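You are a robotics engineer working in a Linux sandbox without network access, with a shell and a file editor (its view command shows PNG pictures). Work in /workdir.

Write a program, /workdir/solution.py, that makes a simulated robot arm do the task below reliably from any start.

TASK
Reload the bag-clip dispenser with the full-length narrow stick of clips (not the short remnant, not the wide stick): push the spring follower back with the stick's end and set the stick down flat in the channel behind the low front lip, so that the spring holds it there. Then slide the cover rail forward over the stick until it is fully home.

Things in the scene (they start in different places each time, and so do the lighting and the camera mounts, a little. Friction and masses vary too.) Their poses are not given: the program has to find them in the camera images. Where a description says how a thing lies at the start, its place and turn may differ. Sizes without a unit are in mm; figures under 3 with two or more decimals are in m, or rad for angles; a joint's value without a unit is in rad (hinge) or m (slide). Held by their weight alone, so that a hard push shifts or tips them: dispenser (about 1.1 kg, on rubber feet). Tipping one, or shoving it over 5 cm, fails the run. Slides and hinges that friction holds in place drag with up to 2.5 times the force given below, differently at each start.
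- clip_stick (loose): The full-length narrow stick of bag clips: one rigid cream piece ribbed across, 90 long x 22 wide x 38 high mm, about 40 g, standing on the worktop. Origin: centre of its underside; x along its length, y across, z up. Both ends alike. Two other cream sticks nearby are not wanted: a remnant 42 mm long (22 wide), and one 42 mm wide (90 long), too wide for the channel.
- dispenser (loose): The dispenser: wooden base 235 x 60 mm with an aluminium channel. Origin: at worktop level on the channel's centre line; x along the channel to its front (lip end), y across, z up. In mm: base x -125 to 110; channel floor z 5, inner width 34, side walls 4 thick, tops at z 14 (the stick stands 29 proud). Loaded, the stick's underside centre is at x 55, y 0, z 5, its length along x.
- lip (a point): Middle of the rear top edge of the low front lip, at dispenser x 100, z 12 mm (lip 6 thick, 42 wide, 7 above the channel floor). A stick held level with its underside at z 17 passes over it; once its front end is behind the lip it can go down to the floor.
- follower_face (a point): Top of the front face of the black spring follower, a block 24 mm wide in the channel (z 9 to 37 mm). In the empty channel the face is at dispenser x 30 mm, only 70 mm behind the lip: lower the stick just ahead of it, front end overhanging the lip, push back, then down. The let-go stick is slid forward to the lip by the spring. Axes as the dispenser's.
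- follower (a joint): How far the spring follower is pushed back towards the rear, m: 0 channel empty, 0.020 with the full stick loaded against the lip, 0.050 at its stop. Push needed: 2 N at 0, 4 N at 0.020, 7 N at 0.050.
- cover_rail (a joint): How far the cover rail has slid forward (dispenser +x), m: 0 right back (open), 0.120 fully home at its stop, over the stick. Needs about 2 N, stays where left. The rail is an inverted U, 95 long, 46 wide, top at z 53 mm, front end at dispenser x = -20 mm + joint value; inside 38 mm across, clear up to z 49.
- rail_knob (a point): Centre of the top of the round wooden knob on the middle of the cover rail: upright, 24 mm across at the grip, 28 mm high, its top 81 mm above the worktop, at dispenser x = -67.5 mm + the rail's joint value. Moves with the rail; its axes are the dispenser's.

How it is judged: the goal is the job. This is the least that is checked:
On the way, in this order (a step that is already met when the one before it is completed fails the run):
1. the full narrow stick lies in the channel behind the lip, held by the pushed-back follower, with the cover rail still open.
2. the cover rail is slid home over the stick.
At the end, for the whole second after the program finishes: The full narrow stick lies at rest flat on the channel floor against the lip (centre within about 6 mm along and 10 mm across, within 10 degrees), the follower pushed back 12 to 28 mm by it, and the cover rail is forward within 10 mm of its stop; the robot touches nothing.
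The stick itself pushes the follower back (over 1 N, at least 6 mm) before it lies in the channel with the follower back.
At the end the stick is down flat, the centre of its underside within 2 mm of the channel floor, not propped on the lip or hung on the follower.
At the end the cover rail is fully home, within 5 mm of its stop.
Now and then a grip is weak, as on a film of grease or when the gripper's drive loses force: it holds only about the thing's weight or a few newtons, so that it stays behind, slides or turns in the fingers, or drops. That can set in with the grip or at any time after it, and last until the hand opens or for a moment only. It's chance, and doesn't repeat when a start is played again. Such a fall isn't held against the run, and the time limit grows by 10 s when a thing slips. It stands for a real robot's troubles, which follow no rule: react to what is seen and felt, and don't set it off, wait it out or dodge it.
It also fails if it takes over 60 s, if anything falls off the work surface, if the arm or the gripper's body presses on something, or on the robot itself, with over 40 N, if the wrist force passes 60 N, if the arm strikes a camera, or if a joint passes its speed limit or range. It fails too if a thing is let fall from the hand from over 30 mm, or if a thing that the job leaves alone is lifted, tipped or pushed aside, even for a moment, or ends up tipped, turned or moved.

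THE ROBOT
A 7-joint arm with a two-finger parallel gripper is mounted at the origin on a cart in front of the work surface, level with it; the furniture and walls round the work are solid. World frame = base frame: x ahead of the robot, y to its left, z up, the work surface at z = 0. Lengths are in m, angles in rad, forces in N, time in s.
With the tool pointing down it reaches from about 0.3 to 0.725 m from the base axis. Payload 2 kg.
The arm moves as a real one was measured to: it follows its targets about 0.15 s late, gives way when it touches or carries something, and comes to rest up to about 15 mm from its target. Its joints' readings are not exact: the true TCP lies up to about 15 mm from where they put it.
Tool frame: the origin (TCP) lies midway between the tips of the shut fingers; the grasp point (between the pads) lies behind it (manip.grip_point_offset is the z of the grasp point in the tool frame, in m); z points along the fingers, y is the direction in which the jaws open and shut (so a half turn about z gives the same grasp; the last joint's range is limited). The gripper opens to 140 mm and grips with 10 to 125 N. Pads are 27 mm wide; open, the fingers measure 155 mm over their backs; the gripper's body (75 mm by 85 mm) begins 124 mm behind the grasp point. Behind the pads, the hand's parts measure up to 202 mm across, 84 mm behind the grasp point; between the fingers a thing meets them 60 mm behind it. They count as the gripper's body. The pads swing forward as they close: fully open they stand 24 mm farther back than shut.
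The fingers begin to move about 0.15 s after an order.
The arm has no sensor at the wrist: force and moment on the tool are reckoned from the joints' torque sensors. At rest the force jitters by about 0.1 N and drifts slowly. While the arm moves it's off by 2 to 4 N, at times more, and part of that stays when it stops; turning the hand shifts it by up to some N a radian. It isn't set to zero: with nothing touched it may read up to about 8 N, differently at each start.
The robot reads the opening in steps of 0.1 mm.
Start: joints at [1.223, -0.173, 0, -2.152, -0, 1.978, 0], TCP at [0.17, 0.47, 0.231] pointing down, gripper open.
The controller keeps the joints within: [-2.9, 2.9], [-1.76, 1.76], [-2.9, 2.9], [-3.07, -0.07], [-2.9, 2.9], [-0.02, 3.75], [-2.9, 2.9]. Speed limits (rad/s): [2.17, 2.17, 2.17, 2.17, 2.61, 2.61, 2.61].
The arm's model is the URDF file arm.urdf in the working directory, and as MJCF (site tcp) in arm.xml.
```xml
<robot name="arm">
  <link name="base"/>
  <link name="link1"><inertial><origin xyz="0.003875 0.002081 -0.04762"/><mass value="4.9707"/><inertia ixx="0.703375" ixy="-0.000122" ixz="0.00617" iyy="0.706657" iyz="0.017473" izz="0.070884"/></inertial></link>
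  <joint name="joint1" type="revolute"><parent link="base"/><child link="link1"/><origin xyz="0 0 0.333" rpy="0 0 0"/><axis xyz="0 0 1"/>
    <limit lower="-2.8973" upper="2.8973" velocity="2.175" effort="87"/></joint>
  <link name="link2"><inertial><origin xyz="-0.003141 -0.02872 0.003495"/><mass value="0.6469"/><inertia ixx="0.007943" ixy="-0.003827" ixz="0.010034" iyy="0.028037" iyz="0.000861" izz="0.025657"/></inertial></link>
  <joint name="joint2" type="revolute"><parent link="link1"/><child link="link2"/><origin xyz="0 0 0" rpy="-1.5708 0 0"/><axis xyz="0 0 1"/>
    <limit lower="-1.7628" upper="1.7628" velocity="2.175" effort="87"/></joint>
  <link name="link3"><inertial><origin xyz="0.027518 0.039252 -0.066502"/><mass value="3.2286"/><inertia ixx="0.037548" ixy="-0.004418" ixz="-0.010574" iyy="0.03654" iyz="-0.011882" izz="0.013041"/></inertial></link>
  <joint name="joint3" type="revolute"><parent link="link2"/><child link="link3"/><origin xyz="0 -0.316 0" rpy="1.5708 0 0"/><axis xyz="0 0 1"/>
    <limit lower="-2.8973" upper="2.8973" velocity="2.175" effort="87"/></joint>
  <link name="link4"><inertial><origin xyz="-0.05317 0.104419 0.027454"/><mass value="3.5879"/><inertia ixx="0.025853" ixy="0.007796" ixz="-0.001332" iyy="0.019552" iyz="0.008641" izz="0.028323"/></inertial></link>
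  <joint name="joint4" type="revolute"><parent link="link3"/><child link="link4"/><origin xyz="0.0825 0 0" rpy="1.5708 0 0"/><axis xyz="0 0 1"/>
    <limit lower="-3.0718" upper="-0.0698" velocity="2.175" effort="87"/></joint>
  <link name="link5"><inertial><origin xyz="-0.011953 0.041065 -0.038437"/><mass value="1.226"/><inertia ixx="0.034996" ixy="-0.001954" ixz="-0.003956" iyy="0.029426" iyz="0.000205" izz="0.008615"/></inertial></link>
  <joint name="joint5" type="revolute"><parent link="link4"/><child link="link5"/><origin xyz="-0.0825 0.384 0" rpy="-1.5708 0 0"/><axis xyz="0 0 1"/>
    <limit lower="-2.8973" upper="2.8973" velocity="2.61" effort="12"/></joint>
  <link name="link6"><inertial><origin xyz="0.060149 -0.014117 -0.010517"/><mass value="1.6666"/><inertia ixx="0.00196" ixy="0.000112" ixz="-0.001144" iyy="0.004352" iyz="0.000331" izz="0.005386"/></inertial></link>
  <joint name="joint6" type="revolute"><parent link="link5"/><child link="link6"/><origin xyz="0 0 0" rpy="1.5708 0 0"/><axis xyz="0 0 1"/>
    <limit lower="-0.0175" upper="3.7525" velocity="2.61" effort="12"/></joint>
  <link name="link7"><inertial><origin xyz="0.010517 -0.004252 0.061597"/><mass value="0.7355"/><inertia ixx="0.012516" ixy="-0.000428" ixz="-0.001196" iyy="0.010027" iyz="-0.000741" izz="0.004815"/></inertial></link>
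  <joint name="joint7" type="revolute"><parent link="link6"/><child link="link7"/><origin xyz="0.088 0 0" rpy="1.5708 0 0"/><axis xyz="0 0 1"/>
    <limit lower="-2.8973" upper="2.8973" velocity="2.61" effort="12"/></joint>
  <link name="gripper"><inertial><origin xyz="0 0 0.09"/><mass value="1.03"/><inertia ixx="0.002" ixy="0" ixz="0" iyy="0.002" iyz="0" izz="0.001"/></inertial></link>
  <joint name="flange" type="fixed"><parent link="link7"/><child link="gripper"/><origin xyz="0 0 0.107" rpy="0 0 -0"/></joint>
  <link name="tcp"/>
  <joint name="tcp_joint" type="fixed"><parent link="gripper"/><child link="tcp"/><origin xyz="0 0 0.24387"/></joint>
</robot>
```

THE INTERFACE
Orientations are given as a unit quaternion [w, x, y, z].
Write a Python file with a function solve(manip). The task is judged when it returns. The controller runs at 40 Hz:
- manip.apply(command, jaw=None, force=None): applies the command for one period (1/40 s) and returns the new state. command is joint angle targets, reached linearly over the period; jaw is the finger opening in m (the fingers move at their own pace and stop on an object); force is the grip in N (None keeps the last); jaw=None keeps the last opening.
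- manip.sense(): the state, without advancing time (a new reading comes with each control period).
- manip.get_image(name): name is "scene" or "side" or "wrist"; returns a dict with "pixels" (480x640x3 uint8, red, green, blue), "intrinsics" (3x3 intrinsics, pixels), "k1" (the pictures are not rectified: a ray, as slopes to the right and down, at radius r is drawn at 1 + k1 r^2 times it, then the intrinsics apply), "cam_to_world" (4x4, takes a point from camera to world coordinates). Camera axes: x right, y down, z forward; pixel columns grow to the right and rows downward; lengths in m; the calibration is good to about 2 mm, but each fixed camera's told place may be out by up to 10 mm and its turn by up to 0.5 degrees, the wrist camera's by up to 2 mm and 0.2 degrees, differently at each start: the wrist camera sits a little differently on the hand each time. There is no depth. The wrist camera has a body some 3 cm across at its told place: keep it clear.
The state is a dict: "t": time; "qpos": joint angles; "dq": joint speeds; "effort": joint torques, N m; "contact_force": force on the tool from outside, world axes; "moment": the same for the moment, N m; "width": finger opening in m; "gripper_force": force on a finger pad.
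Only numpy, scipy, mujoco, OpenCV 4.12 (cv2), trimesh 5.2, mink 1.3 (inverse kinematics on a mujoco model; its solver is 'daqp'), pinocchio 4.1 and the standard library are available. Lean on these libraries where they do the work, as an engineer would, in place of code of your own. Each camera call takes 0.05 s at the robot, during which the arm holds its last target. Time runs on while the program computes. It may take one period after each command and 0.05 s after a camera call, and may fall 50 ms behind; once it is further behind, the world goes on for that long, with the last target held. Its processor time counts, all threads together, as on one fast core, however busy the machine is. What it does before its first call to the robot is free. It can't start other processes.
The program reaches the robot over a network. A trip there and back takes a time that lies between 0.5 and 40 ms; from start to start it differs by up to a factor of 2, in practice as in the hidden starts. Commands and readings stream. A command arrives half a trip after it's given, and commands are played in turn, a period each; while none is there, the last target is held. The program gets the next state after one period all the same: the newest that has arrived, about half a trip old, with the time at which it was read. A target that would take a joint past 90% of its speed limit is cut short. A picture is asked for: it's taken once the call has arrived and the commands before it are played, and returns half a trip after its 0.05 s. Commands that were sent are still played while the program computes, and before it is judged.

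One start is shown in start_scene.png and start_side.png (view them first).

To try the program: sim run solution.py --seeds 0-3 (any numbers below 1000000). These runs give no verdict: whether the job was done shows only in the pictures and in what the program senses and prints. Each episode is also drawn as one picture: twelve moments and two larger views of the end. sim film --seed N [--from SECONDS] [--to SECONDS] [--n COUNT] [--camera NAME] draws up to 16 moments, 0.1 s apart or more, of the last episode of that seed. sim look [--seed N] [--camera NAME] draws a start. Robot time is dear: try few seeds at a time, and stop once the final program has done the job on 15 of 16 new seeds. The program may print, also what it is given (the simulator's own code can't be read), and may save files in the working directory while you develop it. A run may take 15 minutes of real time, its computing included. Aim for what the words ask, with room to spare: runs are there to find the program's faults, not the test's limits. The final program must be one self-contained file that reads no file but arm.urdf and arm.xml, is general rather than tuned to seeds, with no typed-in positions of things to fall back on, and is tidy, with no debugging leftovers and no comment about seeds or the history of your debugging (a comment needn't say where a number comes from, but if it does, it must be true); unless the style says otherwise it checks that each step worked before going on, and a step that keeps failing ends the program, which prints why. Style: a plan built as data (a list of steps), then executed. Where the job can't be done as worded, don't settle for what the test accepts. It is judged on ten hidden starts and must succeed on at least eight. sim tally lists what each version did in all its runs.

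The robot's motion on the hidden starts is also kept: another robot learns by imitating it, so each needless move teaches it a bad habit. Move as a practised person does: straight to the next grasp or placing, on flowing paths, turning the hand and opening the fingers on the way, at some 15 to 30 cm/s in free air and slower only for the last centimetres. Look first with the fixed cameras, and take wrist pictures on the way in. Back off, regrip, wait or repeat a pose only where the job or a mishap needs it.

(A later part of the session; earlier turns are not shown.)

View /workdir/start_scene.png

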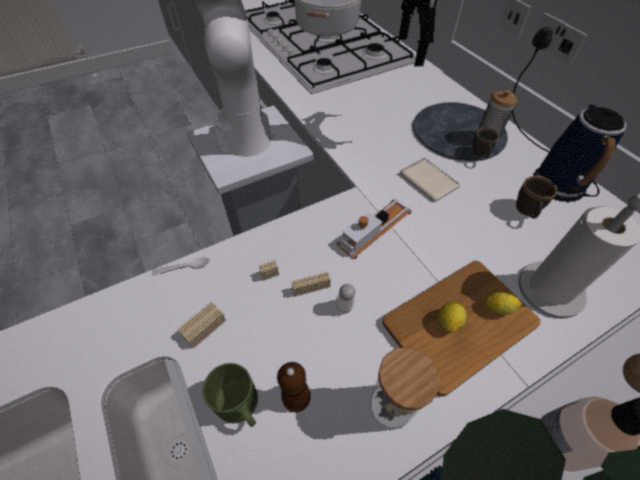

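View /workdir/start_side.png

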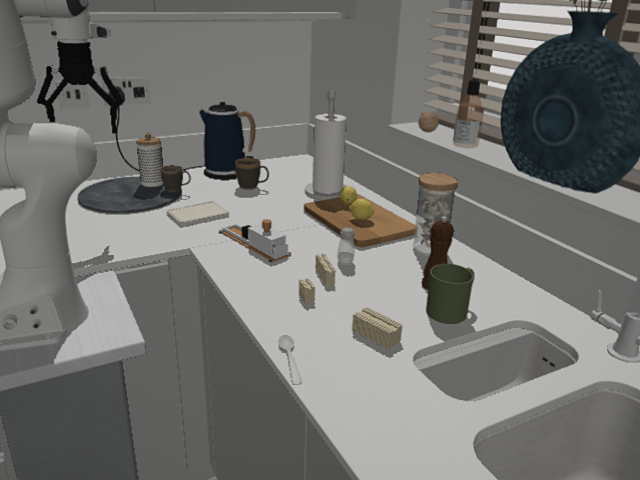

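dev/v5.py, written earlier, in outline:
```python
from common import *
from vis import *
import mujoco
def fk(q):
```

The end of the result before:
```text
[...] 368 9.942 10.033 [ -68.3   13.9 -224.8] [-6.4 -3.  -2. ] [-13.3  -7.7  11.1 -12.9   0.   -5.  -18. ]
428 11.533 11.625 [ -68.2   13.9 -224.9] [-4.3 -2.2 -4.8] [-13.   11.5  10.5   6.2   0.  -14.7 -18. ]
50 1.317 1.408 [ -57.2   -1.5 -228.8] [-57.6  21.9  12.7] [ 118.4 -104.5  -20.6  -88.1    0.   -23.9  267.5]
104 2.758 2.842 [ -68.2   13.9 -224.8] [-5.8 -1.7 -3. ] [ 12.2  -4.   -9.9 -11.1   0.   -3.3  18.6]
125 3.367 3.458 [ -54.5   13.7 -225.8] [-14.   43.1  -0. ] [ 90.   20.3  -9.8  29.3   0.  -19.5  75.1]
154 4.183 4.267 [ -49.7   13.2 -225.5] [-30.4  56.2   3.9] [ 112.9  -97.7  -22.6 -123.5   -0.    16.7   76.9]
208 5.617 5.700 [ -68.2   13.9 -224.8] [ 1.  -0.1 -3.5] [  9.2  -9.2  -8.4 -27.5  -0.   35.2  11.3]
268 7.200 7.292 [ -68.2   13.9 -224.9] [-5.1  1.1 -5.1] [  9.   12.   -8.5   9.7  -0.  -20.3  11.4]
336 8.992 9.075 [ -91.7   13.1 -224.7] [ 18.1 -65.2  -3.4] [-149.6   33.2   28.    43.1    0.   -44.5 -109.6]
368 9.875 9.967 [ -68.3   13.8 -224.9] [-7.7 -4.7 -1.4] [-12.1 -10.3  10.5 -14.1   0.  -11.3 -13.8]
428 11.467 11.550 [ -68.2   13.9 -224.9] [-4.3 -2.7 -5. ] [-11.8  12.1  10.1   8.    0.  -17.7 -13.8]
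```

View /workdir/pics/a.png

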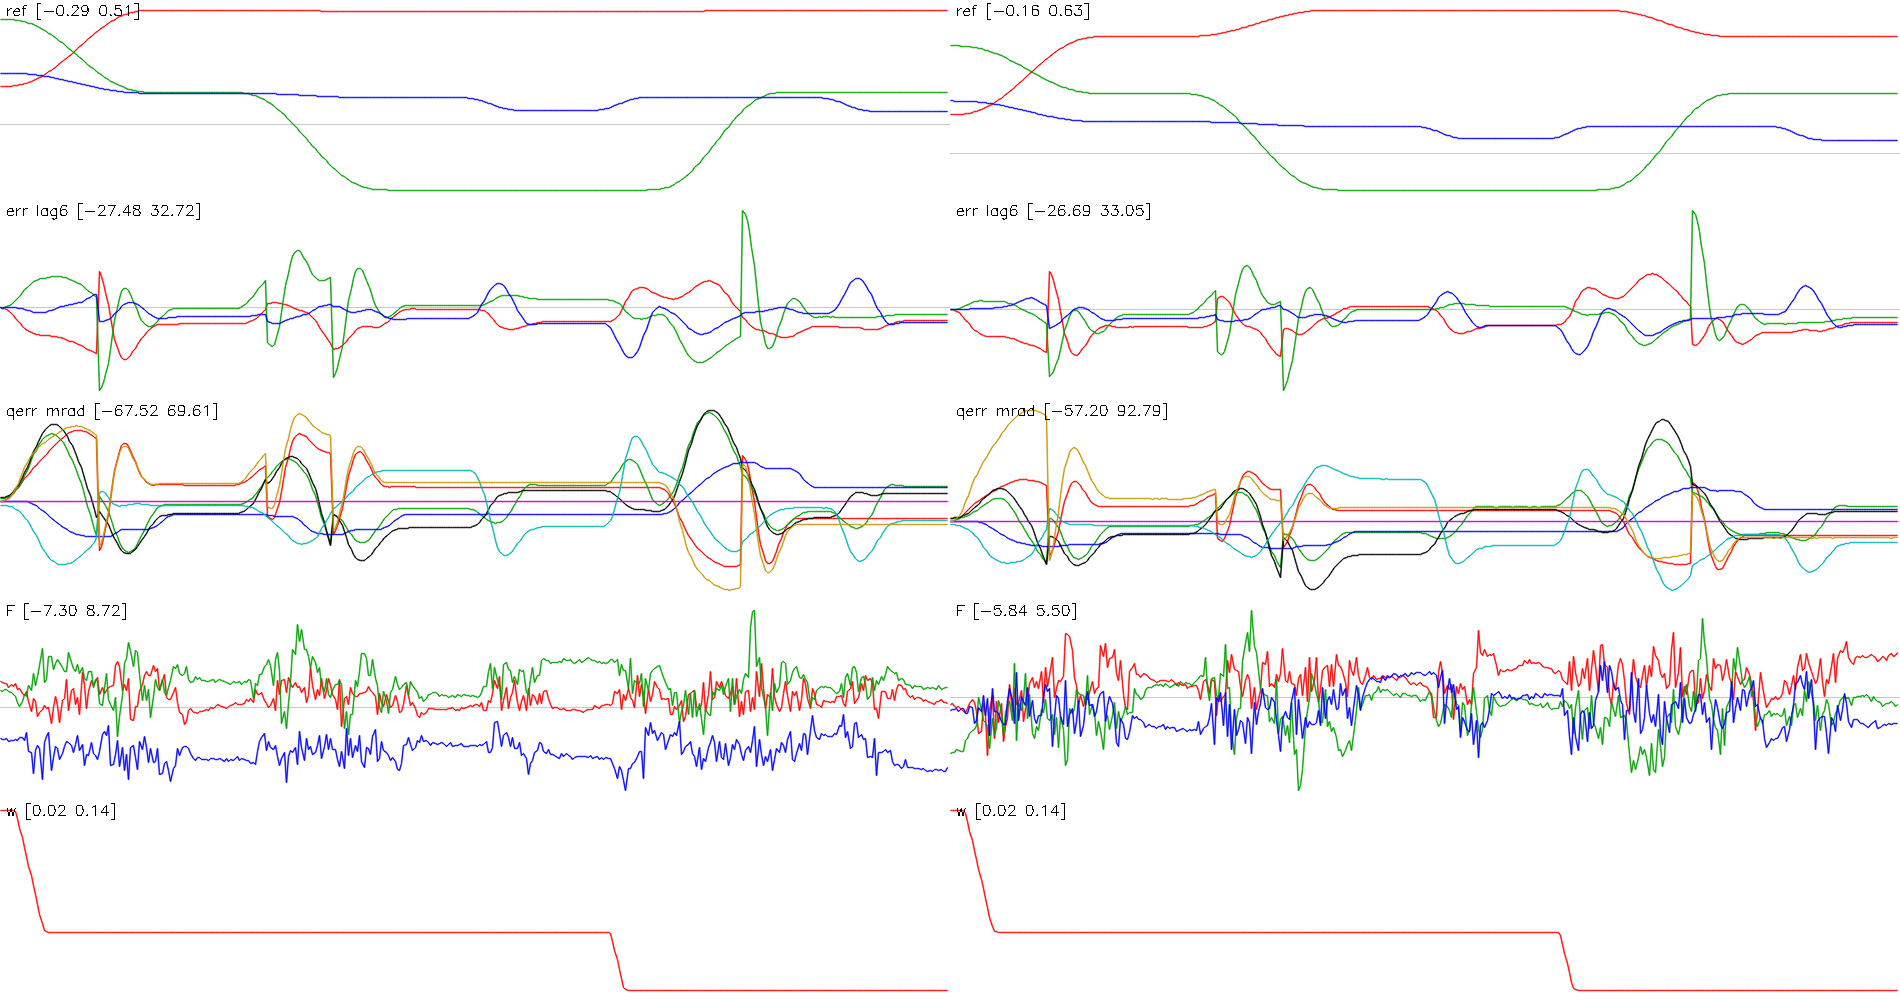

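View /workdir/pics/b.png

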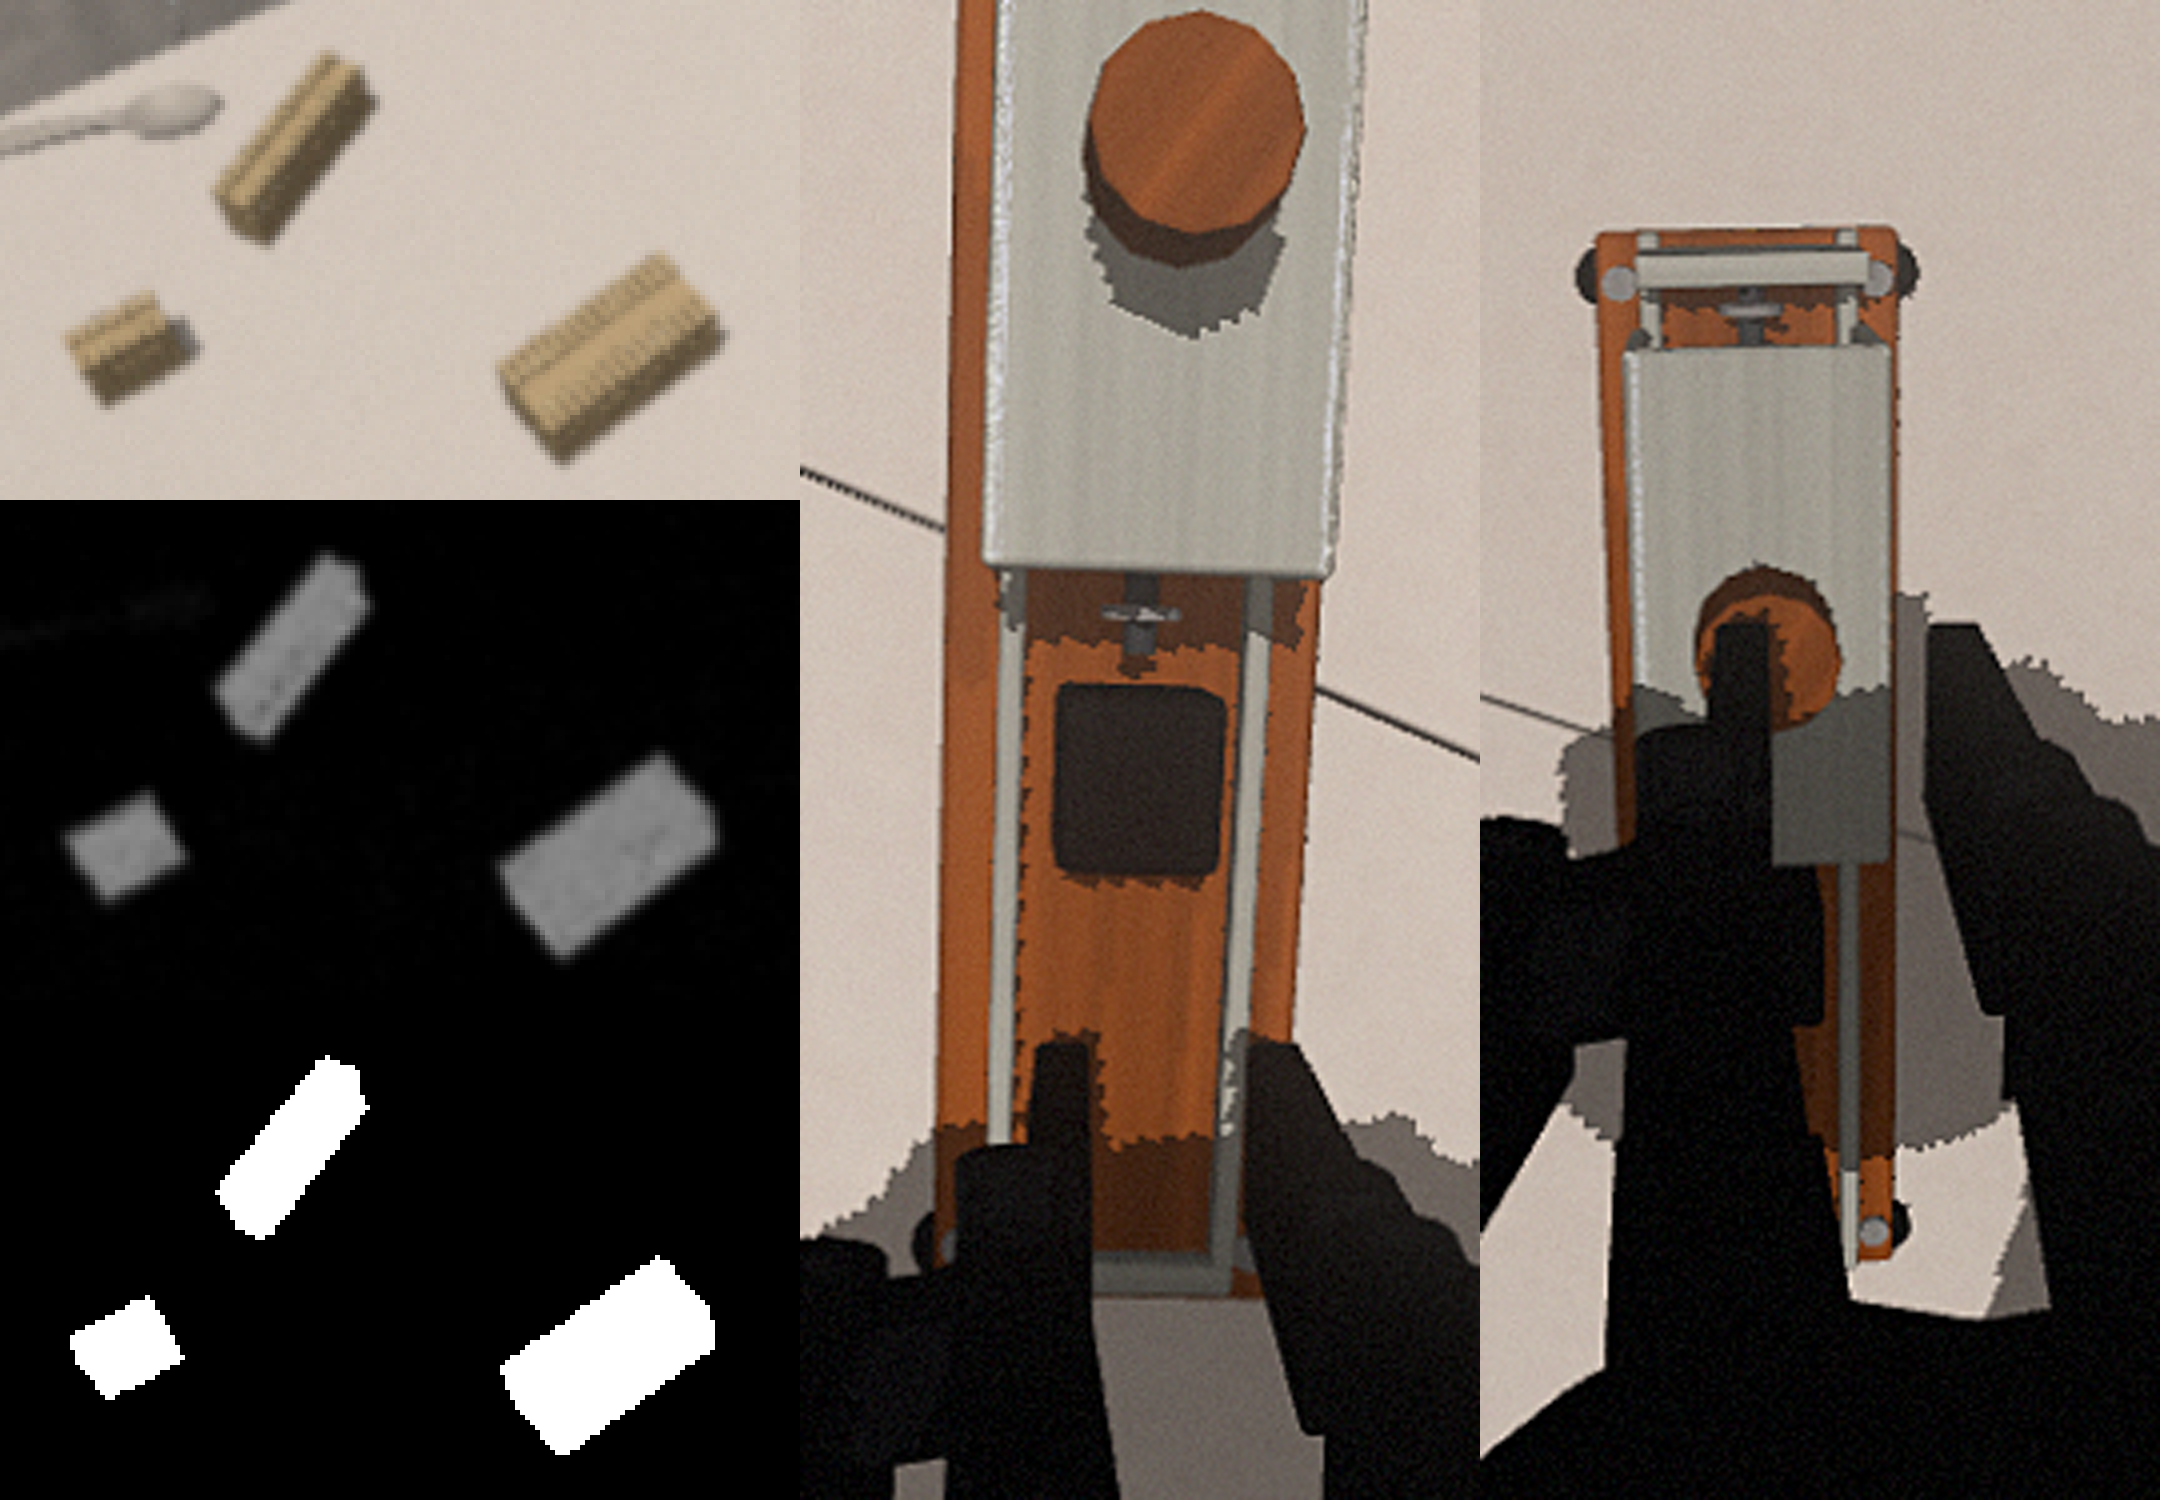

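```bash
cd /workdir; cat > dev/sysid.py <<'E'
from v5 import *
from scipy.optimize import least_squares
np.set_printoptions(precision=3,suppress=True,linewidth=200)
rows=[]
jp=np.zeros((3,7));jr=np.zeros((3,7))
for f in sorted(glob.glob('../data/exp_*')):
    d=pickle.load(open(f,'rb'));L=d['log']
    t=np.array([l[2]['t'] for l in L]);Q=np.array([l[1] for l in L]);q=np.array([l[2]['qpos'] for l in L]);dq=np.array([l[2]['dq'] for l in L]);E=np.array([l[2]['effort'] for l in L])
    print(np.unique(np.round(np.diff(t),4),return_counts=True))
    for i in range(4,len(L)-2):
        if t[i+1]-t[i-3]>0.105: continue
        dd.qpos[:]=q[i];dd.qvel[:]=dq[i];mujoco.mj_forward(m,dd);mujoco.mj_jacSite(m,dd,jp,jr,0)
        a=(dq[i+1]-dq[i-1])/(t[i+1]-t[i-1]);Ma=np.zeros(7);mujoco.mj_mulM(m,dd,Ma,a)
        b=dd.qfrc_bias.copy();dd.qvel[:]=0;mujoco.mj_forward(m,dd)
        rows.append((Q[i-3:i+1]-q[i],dq[i],jp.T@jp,jr.T@jr,Ma+b-dd.qfrc_bias,E[i]-dd.qfrc_bias))
Er,V,A,B,Ma,Ef=[np.array(x) for x in zip(*rows)]
mv=np.abs(V)>0.02
def tau(p):
    lag=p[0];e=Er[:,3]*(1-lag)+lag*Er[:,2] if lag<1 else Er[:,2]*(2-lag)+(lag-1)*Er[:,1]
    K=p[1]*A+p[2]*B+np.diag(p[5:12]);D=p[3]*A+p[4]*B+np.diag(p[12:19])
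    return np.einsum('nij,nj->ni',K,e)-np.einsum('nij,nj->ni',D,V)
p0=np.r_[0.8,400,15,37,2,40,30,50,25,35,25,10,4,6,5,5,3,2,1,[0.5]*7,[0]*7]
for name,Y in (('Ma',Ma),('eff',Ef)):
    r=least_squares(lambda p:np.r_[((tau(p)-p[19:26]*np.sign(V)-p[26:]-Y)*mv).ravel(),(p-p0)/(np.abs(p0)+1)*1.0],p0)
    p=r.x;print(name,np.sqrt((r.fun**2).sum()/mv.sum()),p[:5],p[5:12],p[12:19],p[19:26],p[26:],sep='\n ')
save('../pics/a.png',np.vstack([plot(np.c_[tau(p0)[:400,j],Ma[:400,j],Ef[:400,j]-Ef[0,j],V[:400,j]*3],w=1600) for j in (0,1,2,3,5,6)]))
E
cd dev; python sysid.py
```

View /workdir/pics/a.png

```text
(array([0.025, 0.117, 0.117, 0.125]), array([419,   2,   3,   3]))
(array([0.025, 0.108, 0.108, 0.117, 0.117]), array([419,   2,   2,   2,   2]))
(array([0.025, 0.117, 0.117, 0.125]), array([419,   2,   3,   3]))
Ma
 0.5803508549266233
 [  3.611 442.327 -12.519  19.95   -1.575]
 [ 82.572  83.289 115.421 -16.51   35.     55.79    2.2  ]
 [10.964 11.106  6.303  0.352  3.     6.295  0.064]
 [ 2.09   1.243  0.912  0.411  0.5    1.767 -0.217]
 [ 0.165 -1.267 -0.011  1.018 -0.     0.08  -0.041]
eff
 0.9298344795438044
 [  3.824 452.224 -19.911  21.115  -2.76 ]
 [ 86.834  89.867 128.992 -19.686  35.     63.442   0.007]
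 [11.179 11.517  6.025 -0.143  3.     7.1   -0.195]
 [ 1.34   0.007  0.188 -0.548  0.5    1.014 -0.943]
 [ 0.103  1.844  0.081 -1.055  0.    -0.26   0.011]
```

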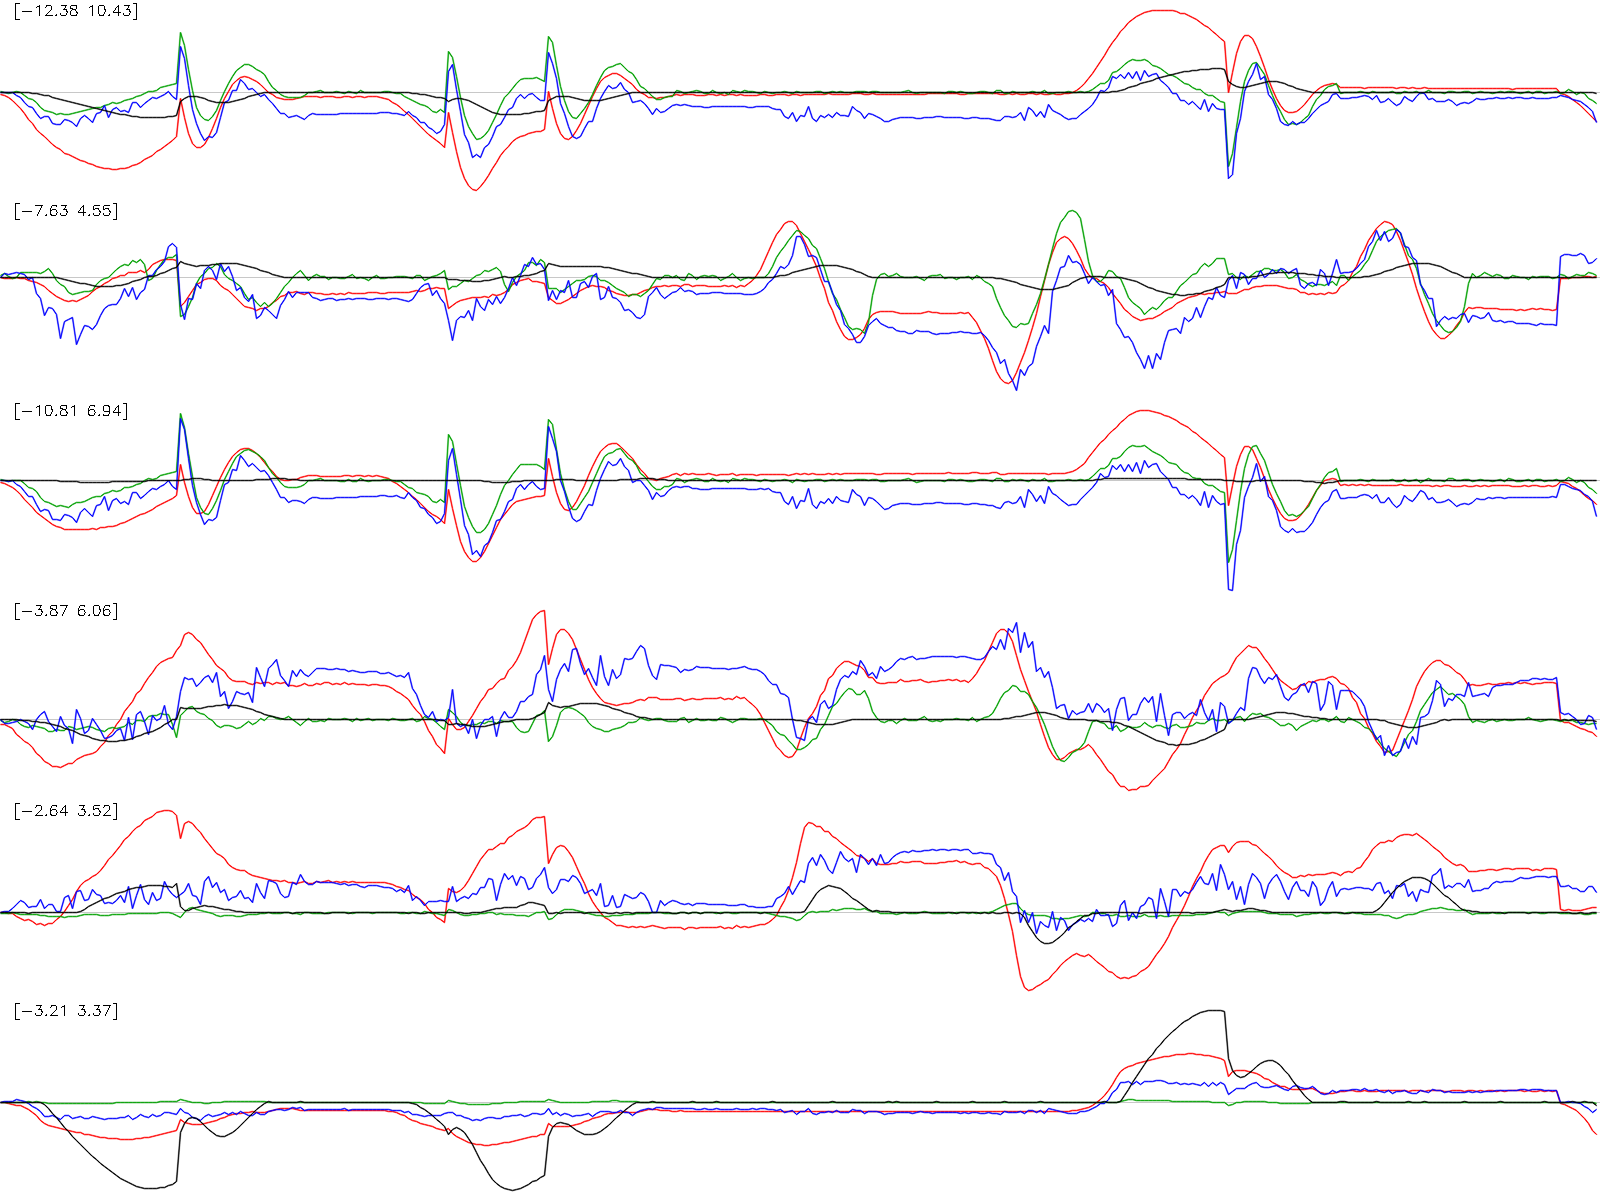

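```bash
cd /workdir; cat > dev/plant.py <<'E'
import mujoco,numpy as np
KQ=np.array([40,30,50,25,35,25,10.]);DQ=np.array([4,6,5,5,3,2,1.])
class Plant:
    # p: delay, kx, kr, dx, dr, kq scale, dq scale, friction(7), payload, filter
    def __init__(s,p,q0,h=0.005):
        s.m=mujoco.MjModel.from_xml_path('/workdir/arm.xml');s.m.opt.timestep=h;s.m.opt.gravity[:]=0;s.m.dof_frictionloss[:]=np.abs(p[7:14])
        s.m.dof_solimp[:,:2]=0.999;s.m.dof_solref[:,0]=0.01;s.m.dof_damping[:]=DQ*p[6];s.m.opt.integrator=3
        s.d=mujoco.MjData(s.m);s.d.qpos[:]=q0;s.p=p;s.J=np.zeros((6,7));s.Kx=np.repeat(p[1:3],3);s.Dx=np.repeat(p[3:5],3);s.F=np.zeros(3);s.f=np.array(q0,float);s.h=h
    def step(s,qd):
        mujoco.mj_step1(s.m,s.d);J=s.J;mujoco.mj_jacSite(s.m,s.d,J[:3],J[3:],0);s.f+=(qd-s.f)*(1-np.exp(-s.h/abs(s.p[15])));e=s.f-s.d.qpos
        s.d.qfrc_applied[:]=J.T@(s.Kx*(J@e)-s.Dx*(J@s.d.qvel))+KQ*s.p[5]*e+J[2]*s.p[14]+J[:3].T@s.F
        mujoco.mj_step2(s.m,s.d)
E
cat > dev/sysid2.py <<'E'
from v5 import *
from plant import *
from multiprocessing import Pool
np.set_printoptions(precision=3,suppress=True,linewidth=200)
R=[]
for f in sorted(glob.glob('../data/exp_*')):
    L=pickle.load(open(f,'rb'))['log']
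    t=np.array([l[2]['t'] for l in L]);Q=np.array([l[1] for l in L]);q=np.array([l[2]['qpos'] for l in L])
    tt=[];QQ=[]
    for i in range(len(t)):
        if i and t[i]-t[i-1]>0.03: tt.append(t[i]-0.025);QQ.append(Q[i-1])
        tt.append(t[i]);QQ.append(Q[i])
    R.append((t,q,np.array(tt),np.array(QQ)))
def sim(p):
    out=[]
    for t,q,tt,QQ in R:
        P=Plant(p,q[0]);T=np.arange(t[0],t[-1],0.005);U=np.stack([np.interp(T-p[0],tt,QQ[:,j]) for j in range(7)],1);o=[]
        for u in U: o.append(P.d.qpos.copy());P.step(u)
        o=np.array(o);out.append(np.stack([np.interp(t,T,o[:,j]) for j in range(7)],1)-q)
    return np.concatenate(out).ravel()*1e3
p0=np.array([0.04,400,15,37,2,1,1,0.8,1,0.8,1,0.5,0.8,0.3,0,0.02]);sc=np.abs(p0)+np.r_[[0]*14,1,0];p=p0.copy()
with Pool(4) as pool:
  for it in range(7):
    r=pool.map(sim,[p]+[p+0.03*sc*e for e in np.eye(len(p))]);J=np.array([(x-r[0])/0.03 for x in r[1:]]).T
    print(np.sqrt((r[0].reshape(-1,7)**2).mean(0)),p)
    p=p-sc*np.linalg.solve(J.T@J+300*np.eye(len(p)),J.T@r[0])
np.save('plant.npy',p)
E
cd dev; time OMP_NUM_THREADS=1 python sysid2.py
```

```text
[14.08   8.586 12.051  7.713  6.232  6.03  14.172] [  0.04 400.    15.    37.     2.     1.     1.     0.8    1.     0.8    1.     0.5    0.8    0.3    0.     0.02]
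[5.771 5.725 8.936 5.279 3.807 2.478 4.362] [  0.099 553.864  12.321  40.749   1.951   1.563   1.327   1.211   1.216   0.251   1.042   0.822   1.37    0.414  -1.881   0.014]
[28.518 15.195  4.649 13.904  4.864  8.297 33.767] [  0.16  639.651  -0.085  29.321   0.583   2.107   1.699   2.249   1.374   0.471   1.028   1.444   1.844   0.308  -2.986  -0.04 ]
[3.549 3.529 3.662 4.37  3.146 3.005 5.846] [  0.089 640.711  -0.755  41.939   0.602   1.915   1.861   2.186   1.065   0.217   0.796   1.603   1.717   0.289  -3.067  -0.01 ]
[22.423 12.023  3.222 10.817  2.347  6.305 26.767] [  0.151 637.488   4.441  25.686   1.209   1.989   1.61    2.333   1.315   0.613   0.893   2.268   1.827   0.349  -3.019   0.033]
[3.38  3.039 2.302 3.78  0.936 2.592 4.246] [  0.057 541.229  10.521  18.099   1.722   2.005   1.751   2.317   1.124   0.686   0.91    2.545   1.792   0.445  -2.961   0.059]
[3.359 2.51  2.715 3.491 0.346 2.314 3.237] [  0.083 612.488  15.743  15.308   2.037   2.044   1.676   2.383   1.29    0.973   0.916   3.402   1.94    0.541  -3.131   0.041]

real	0m7.310s
user	0m24.405s
sys	0m0.159s
```

```bash
cd /workdir/dev; python - <<'E'
s=open('sysid2.py').read()
s=s[:s.index('p0=np.array')]+'''p=np.array([0.075,600,15,18,2,2,1.7,2.3,1.2,1,0.9,1.5,1.9,0.5,-3,0.04]);sc=np.abs(p)
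with Pool(4) as pool:
  for it in range(14):
    r=pool.map(sim,[p]+[p+0.02*sc*e for e in np.eye(len(p))]);J=np.array([(x-r[0])/0.02 for x in r[1:]]).T
    c=[p-sc*np.linalg.solve(J.T@J+l*np.eye(len(p)),J.T@r[0]) for l in (100,1000,1e4,1e5)]
    p=c[np.argmin([(x**2).sum() for x in pool.map(sim,c)])]
  print(np.sqrt((r[0].reshape(-1,7)**2).mean(0)),p)
np.save('plant.npy',p)
'''
open('sysid2.py','w').write(s)
E
OMP_NUM_THREADS=1 python sysid2.py
cat > ctl.py <<'E'
from v5 import *
from plant import *
import mink
np.set_printoptions(precision=1,suppress=True,linewidth=200)
pp=np.load('plant.npy');pp[11]=1.2
q0=np.array([1.223,-0.173,0,-2.152,0,1.978,0])
def ref(dp,sp,dy,sy):
    cfg=mink.Configuration(m);cfg.update(q0);task=mink.FrameTask('tcp','site',1,0.5,lm_damping=1e-4);post=mink.PostureTask(m,[1e-4,1e-4,2e-2,1e-4,1e-4,1e-4,1e-4]);post.set_target(q0)
    s=np.array([0.17,0.47,0.231,1.223]);u=np.array([np.cos(dy),np.sin(dy)])
    W=[(0,2.6,[*sp,0.1,sy]),(2.5,1.0,[*sp,0.02,sy]),(4.2,0.9,[*sp,0.13,sy]),(4.6,1.8,[*dp,0.13,dy]),(6.2,0.9,[*dp,0.06,dy]),(7.3,0.7,[*dp,0.04,dy]),(7.9,1.0,[*(dp-u*0.033),0.04,dy]),(9.0,0.8,[*(dp-u*0.033),0.023,dy])]
    P=[];Q=[]
    for t in np.arange(0,10.5,0.025):
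        p=s.copy();prev=s
        for t0,T,g in W:
            x=np.clip((t-t0)/T,0,1);p+=(np.array(g)-prev)*(10*x**3-15*x**4+6*x**5);prev=np.array(g)
        task.set_target(mink.SE3.from_rotation_and_translation(mink.SO3.from_matrix(rot_z(p[3])@np.diag([1,-1,-1.])),p[:3]))
        for _ in range(2): cfg.integrate_inplace(mink.solve_ik(cfg,[task,post],1.,'daqp',1e-8),1.)
        P.append(p);Q.append(cfg.q.copy())
    return np.array(P),np.array(Q),u
REF=[ref(np.array([0.5,0.2]),np.array([0.6,-0.16]),1.3,0.4),ref(np.array([0.62,0.2]),np.array([0.45,-0.3]),1.9,1.9)]
def run(r,lag,kp,ki,ff,lead=0,p=pp,pics=(96,160,255,287)):
    P,Q,u=r;pl=Plant(p,q0);I=np.zeros(7);cmds=[q0];hist=[q0]*40;q=q0;E=[];sg=np.zeros(7);rh=[q0]*20
    fr=np.array([2.3,1.2,1,0.9,1.2,1.9,0.5])
    for i in range(len(Q)):
        rh.append(Q[i]);v=(rh[-1]-rh[-2])*40
        e=np.mean(rh[-lag-3:-lag+2 or None],0)-q
        I+=ki*0.025*np.clip(e,-0.01,0.01)
        sg=np.clip(sg+v*0.025/0.002,-1,1)
        J=pl.J;K=J.T@(pl.Kx[:,None]*J)+np.diag(KQ*2)
        c=Q[i]+kp*e+I+ff*np.linalg.solve(K,fr*sg)+lead*v
        for rep in range(5 if i in pics else 1):
            for k in range(5):
                hist.append(cmds[-1]+(c-cmds[-1])*(k+1)/5);x=fk(pl.d.qpos)[:3,3];pl.F[:2]=u*np.clip((P[310,:2]-x[:2])@u*100+1.5,0,5)*(i>330);pl.step(hist[-1-int(round(p[0]/0.005))])
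            cmds.append(c)
            if rep: rh.append(Q[i])
        q=pl.d.qpos.copy();E.append(fk(q)[:3,3]-fk(np.mean(rh[-lag-3:-lag+2 or None],0))[:3,3])
    return np.array(E)*1e3
if __name__=='__main__':
  ims=[]
  for a in [(7,0,0,0),(7,0,3,0),(7,0.5,3,0),(7,0.5,3,0.8),(7,0.3,2,0.8),(7,0.,2.5,0.8),(7,1,4,0.8),(8,0.5,3,0.8)]:
    Es=[run(r,*a) for r in REF];print(a,[np.linalg.norm(E[[144,165,290,320,360,400,419]],axis=1) for E in Es]);ims.append(np.hstack([plot(np.clip(E,-10,10),h=150,w=900,name=str(a)) for E in Es]))
  save('../pics/a.png',np.vstack(ims))
E
OMP_NUM_THREADS=1 python ctl.py
```

View /workdir/pics/a.png

```text
[3.397 2.441 2.579 3.535 0.358 2.358 3.104] [  0.092 626.067  18.358  17.641   2.297   2.063   1.755   2.411   1.257   0.96    0.93    3.567   1.975   0.605  -3.186  -0.03 ]
(7, 0, 0, 0) [array([5.2, 4.5, 3.9, 4.1, 8. , 7.6, 7.5]), array([4.7, 4.2, 5.3, 4.3, 8.9, 8.4, 8.4])]
(7, 0, 3, 0) [array([10.6,  5. ,  4.1,  1.8,  3.3,  1.9,  1.4]), array([9.1, 5.7, 6.1, 5.6, 1.6, 3. , 2.9])]
(7, 0.5, 3, 0) [array([3.9, 1.9, 2.6, 2.3, 3.3, 1.3, 1.5]), array([4.7, 1.9, 1.7, 5.8, 3.1, 1.7, 0.9])]
(7, 0.5, 3, 0.8) [array([3.6, 2.2, 4.3, 2.8, 2.6, 2.7, 1.6]), array([3.2, 2.1, 3.3, 1.4, 1.9, 3.1, 0.9])]
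(7, 0.3, 2, 0.8) [array([4.8, 2.3, 4. , 2.3, 2.5, 2.2, 2.2]), array([5. , 2.9, 3.8, 2.5, 1.8, 2.1, 0.7])]
(7, 0.0, 2.5, 0.8) [array([9.2, 5. , 4. , 4.2, 2.2, 2.6, 1.9]), array([8.8, 6.6, 7.1, 3. , 2.2, 4.3, 2.7])]
(7, 1, 4, 0.8) [array([ 13.3,  21.1,  57.4,  69.8,  75.9,  35.8, 257.2]), array([  7.7,  14.7,  75.3,  51.7, 113.3, 393.1, 220.8])]
(8, 0.5, 3, 0.8) [array([1.9, 1.3, 3.1, 2.4, 2.6, 2. , 1.8]), array([2. , 1.6, 2.7, 2.2, 1.5, 1.7, 1. ])]
```

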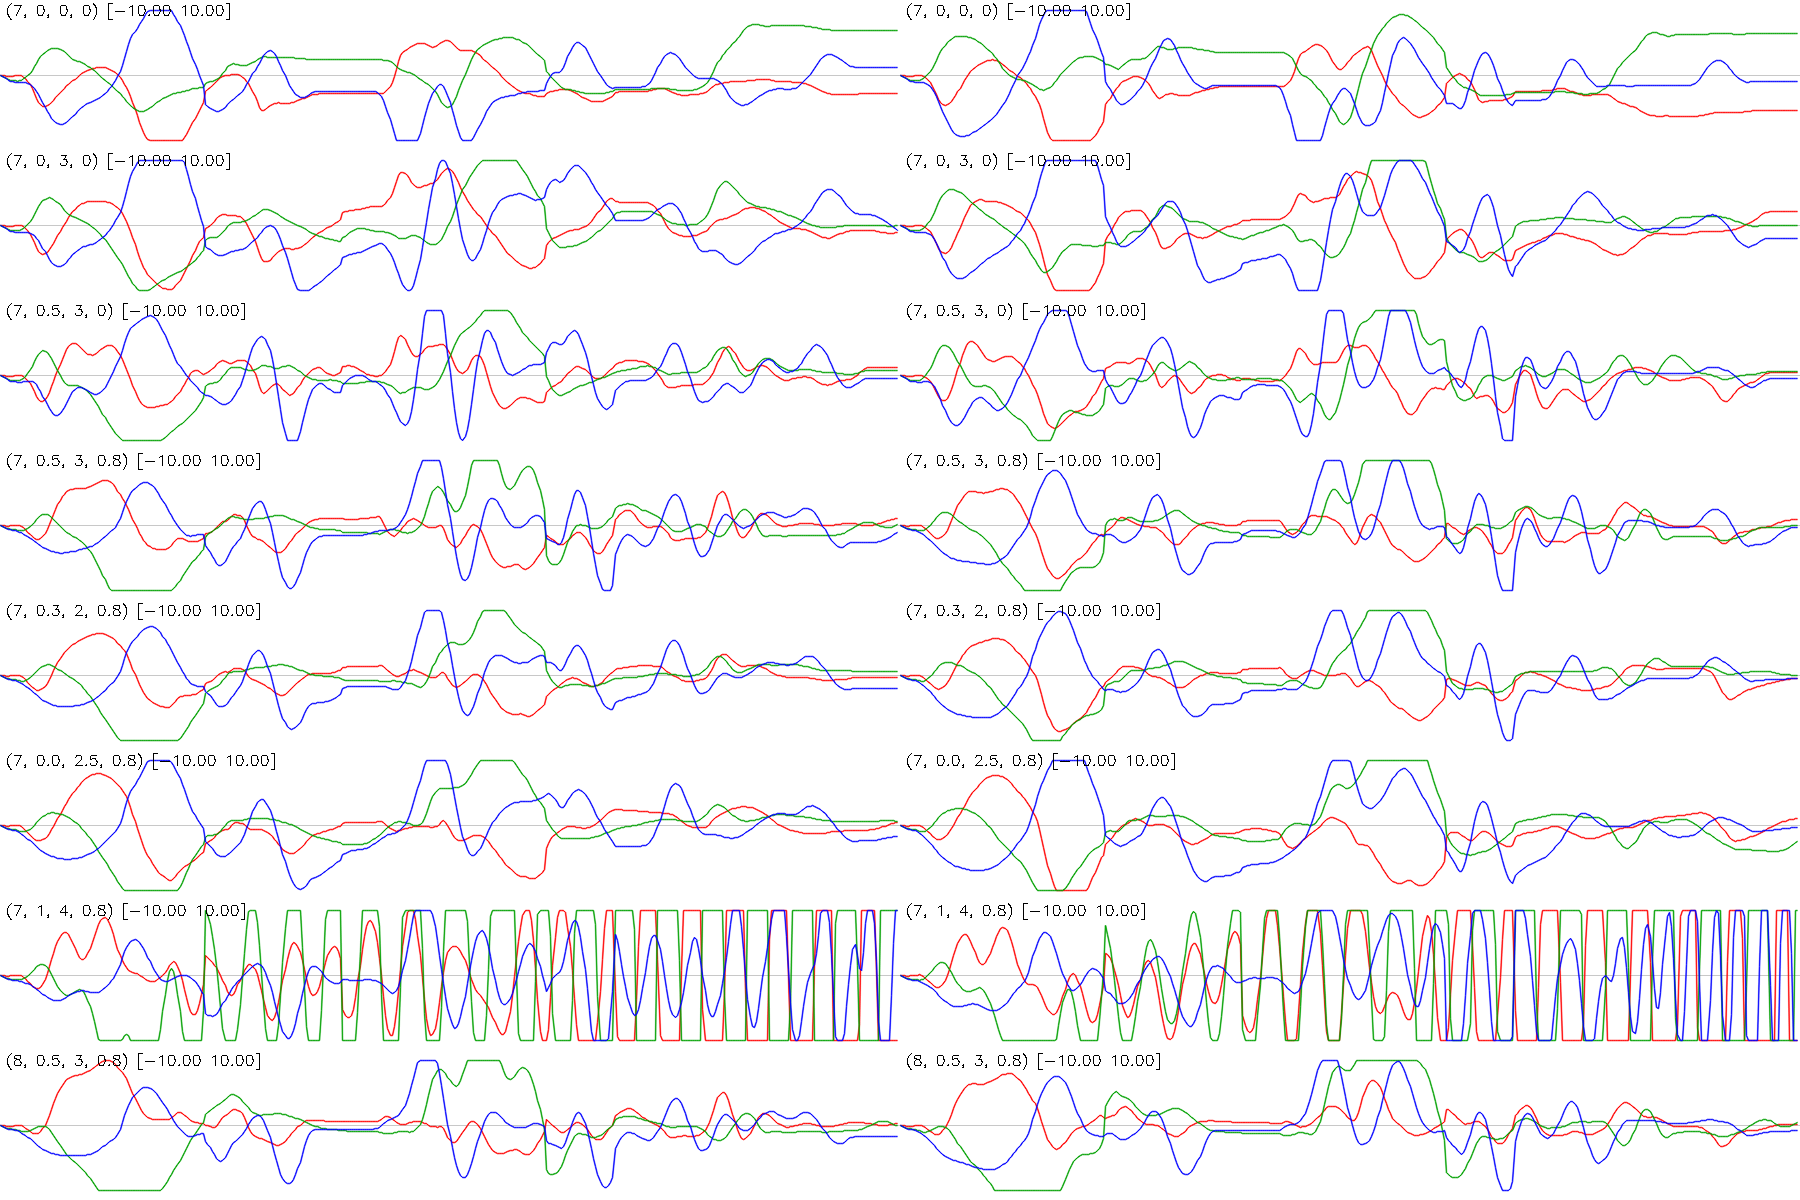

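```bash
cd /workdir/dev; cat > ctl2.py <<'E'
from ctl import *
from multiprocessing import Pool
def run(r,lag,kp,ki,ff,fm,tau,clip,p=pp,pics=(104,162,262,287)):
    P,Q,u=r;pl=Plant(p,q0);I=np.zeros(7);cmds=[q0];hist=[q0]*40;q=q0;E=[];sg=np.zeros(7);rh=[q0]*20
    fr=np.array([2.3,1.2,1,0.9,1.2,1.9,0.5]);Kx=np.repeat([620,18],3);Dx=np.repeat([18,2.3],3);R=[q0]*3;Ma=np.zeros(7)
    for i in range(len(Q)):
        rh.append(Q[i]);R.append(Q[i]);v=(R[-1]-R[-2])*40;a=(R[-1]-2*R[-2]+R[-3])*1600
        ex=np.mean(rh[-lag-2:-lag+1],0);e=ex-q
        I+=ki*0.025*np.clip(e,-0.01,0.01)/(1+(np.linalg.norm(v)/clip)**2)
        sg=np.clip(sg+v*0.025/0.002,-1,1)
        J=pl.J;K=J.T@(Kx[:,None]*J)+np.diag(KQ*2);D=J.T@(Dx[:,None]*J)+np.diag(DQ*1.75);mujoco.mj_mulM(pl.m,pl.d,Ma,a)
        c=Q[i]+kp*e+I+np.linalg.solve(K,ff*fr*sg+fm*Ma+D@v)-tau*v
        for rep in range(5 if i in pics else 1):
            for k in range(5):
                hist.append(cmds[-1]+(c-cmds[-1])*(k+1)/5);x=fk(pl.d.qpos)[:3,3];pl.F[:2]=u*np.clip((P[310,:2]-x[:2])@u*100+1.5,0,5)*(i>330);pl.step(hist[-1-int(round(p[0]/0.005))])
            cmds.append(c)
            if rep: rh.append(Q[i])
        q=pl.d.qpos.copy();E.append(fk(q)[:3,3]-fk(ex)[:3,3])
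    return np.array(E)*1e3
PS=[]
for k,(dl,f) in enumerate(((0.08,0.7),(0.105,1.25),(0.09,1))):
    p=pp.copy();p[0]=dl;p[7:14]*=f;PS.append(p)
def cost(a):
    return np.mean([np.sqrt((run(r,*a,p=p)[np.r_[138:165,285:420]]**2).sum(1).mean()) for r in REF for p in PS])
if __name__=='__main__':
  import itertools
  C=[(lag,kp,ki,ff,fm,tau,cl) for (lag,tau,fm) in ((5,0,1),(5,0,0.6),(6,0.03,0.7),(7,0.06,0.5),(8,0.08,0.4),(9,0.11,0.2)) for kp in (0,0.3) for ki in (1.5,3) for ff in (0.5,0.85) for cl in (0.15,5)]
  with Pool(4) as pool: c=pool.map(cost,C)
  o=np.argsort(c)
  for i in o[:20]: print(C[i],round(c[i],2))
  save('../pics/a.png',np.vstack([np.hstack([plot(np.clip(run(r,*C[i],p=p),-8,8),h=150,w=900,name=str(C[i])) for r in REF]) for i in o[:2] for p in PS]))
E
time OMP_NUM_THREADS=1 python ctl2.py
```

View /workdir/pics/a.png

```text
(5, 0, 3, 0.85, 1, 0, 0.15) 2.0
(5, 0, 3, 0.5, 1, 0, 5) 2.1
(5, 0.3, 1.5, 0.85, 1, 0, 5) 2.11
(6, 0, 3, 0.85, 0.7, 0.03, 0.15) 2.26
(5, 0.3, 3, 0.5, 1, 0, 5) 2.27
(5, 0.3, 1.5, 0.85, 1, 0, 0.15) 2.31
(5, 0.3, 3, 0.85, 1, 0, 0.15) 2.31
(5, 0, 1.5, 0.85, 1, 0, 0.15) 2.32
(5, 0, 3, 0.85, 1, 0, 5) 2.4
(5, 0, 1.5, 0.85, 1, 0, 5) 2.45
(6, 0, 1.5, 0.85, 0.7, 0.03, 0.15) 2.45
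(5, 0.3, 1.5, 0.85, 0.6, 0, 5) 2.48
(5, 0, 3, 0.85, 0.6, 0, 0.15) 2.48
(5, 0.3, 1.5, 0.5, 1, 0, 5) 2.5
(6, 0.3, 1.5, 0.85, 0.7, 0.03, 0.15) 2.53
(5, 0.3, 3, 0.85, 0.6, 0, 0.15) 2.54
(5, 0.3, 1.5, 0.85, 0.6, 0, 0.15) 2.59
(6, 0.3, 3, 0.85, 0.7, 0.03, 0.15) 2.59
(5, 0, 1.5, 0.5, 1, 0, 5) 2.6
(6, 0.3, 1.5, 0.85, 0.7, 0.03, 5) 2.6

real	0m23.473s
user	1m20.691s
sys	0m0.160s
```

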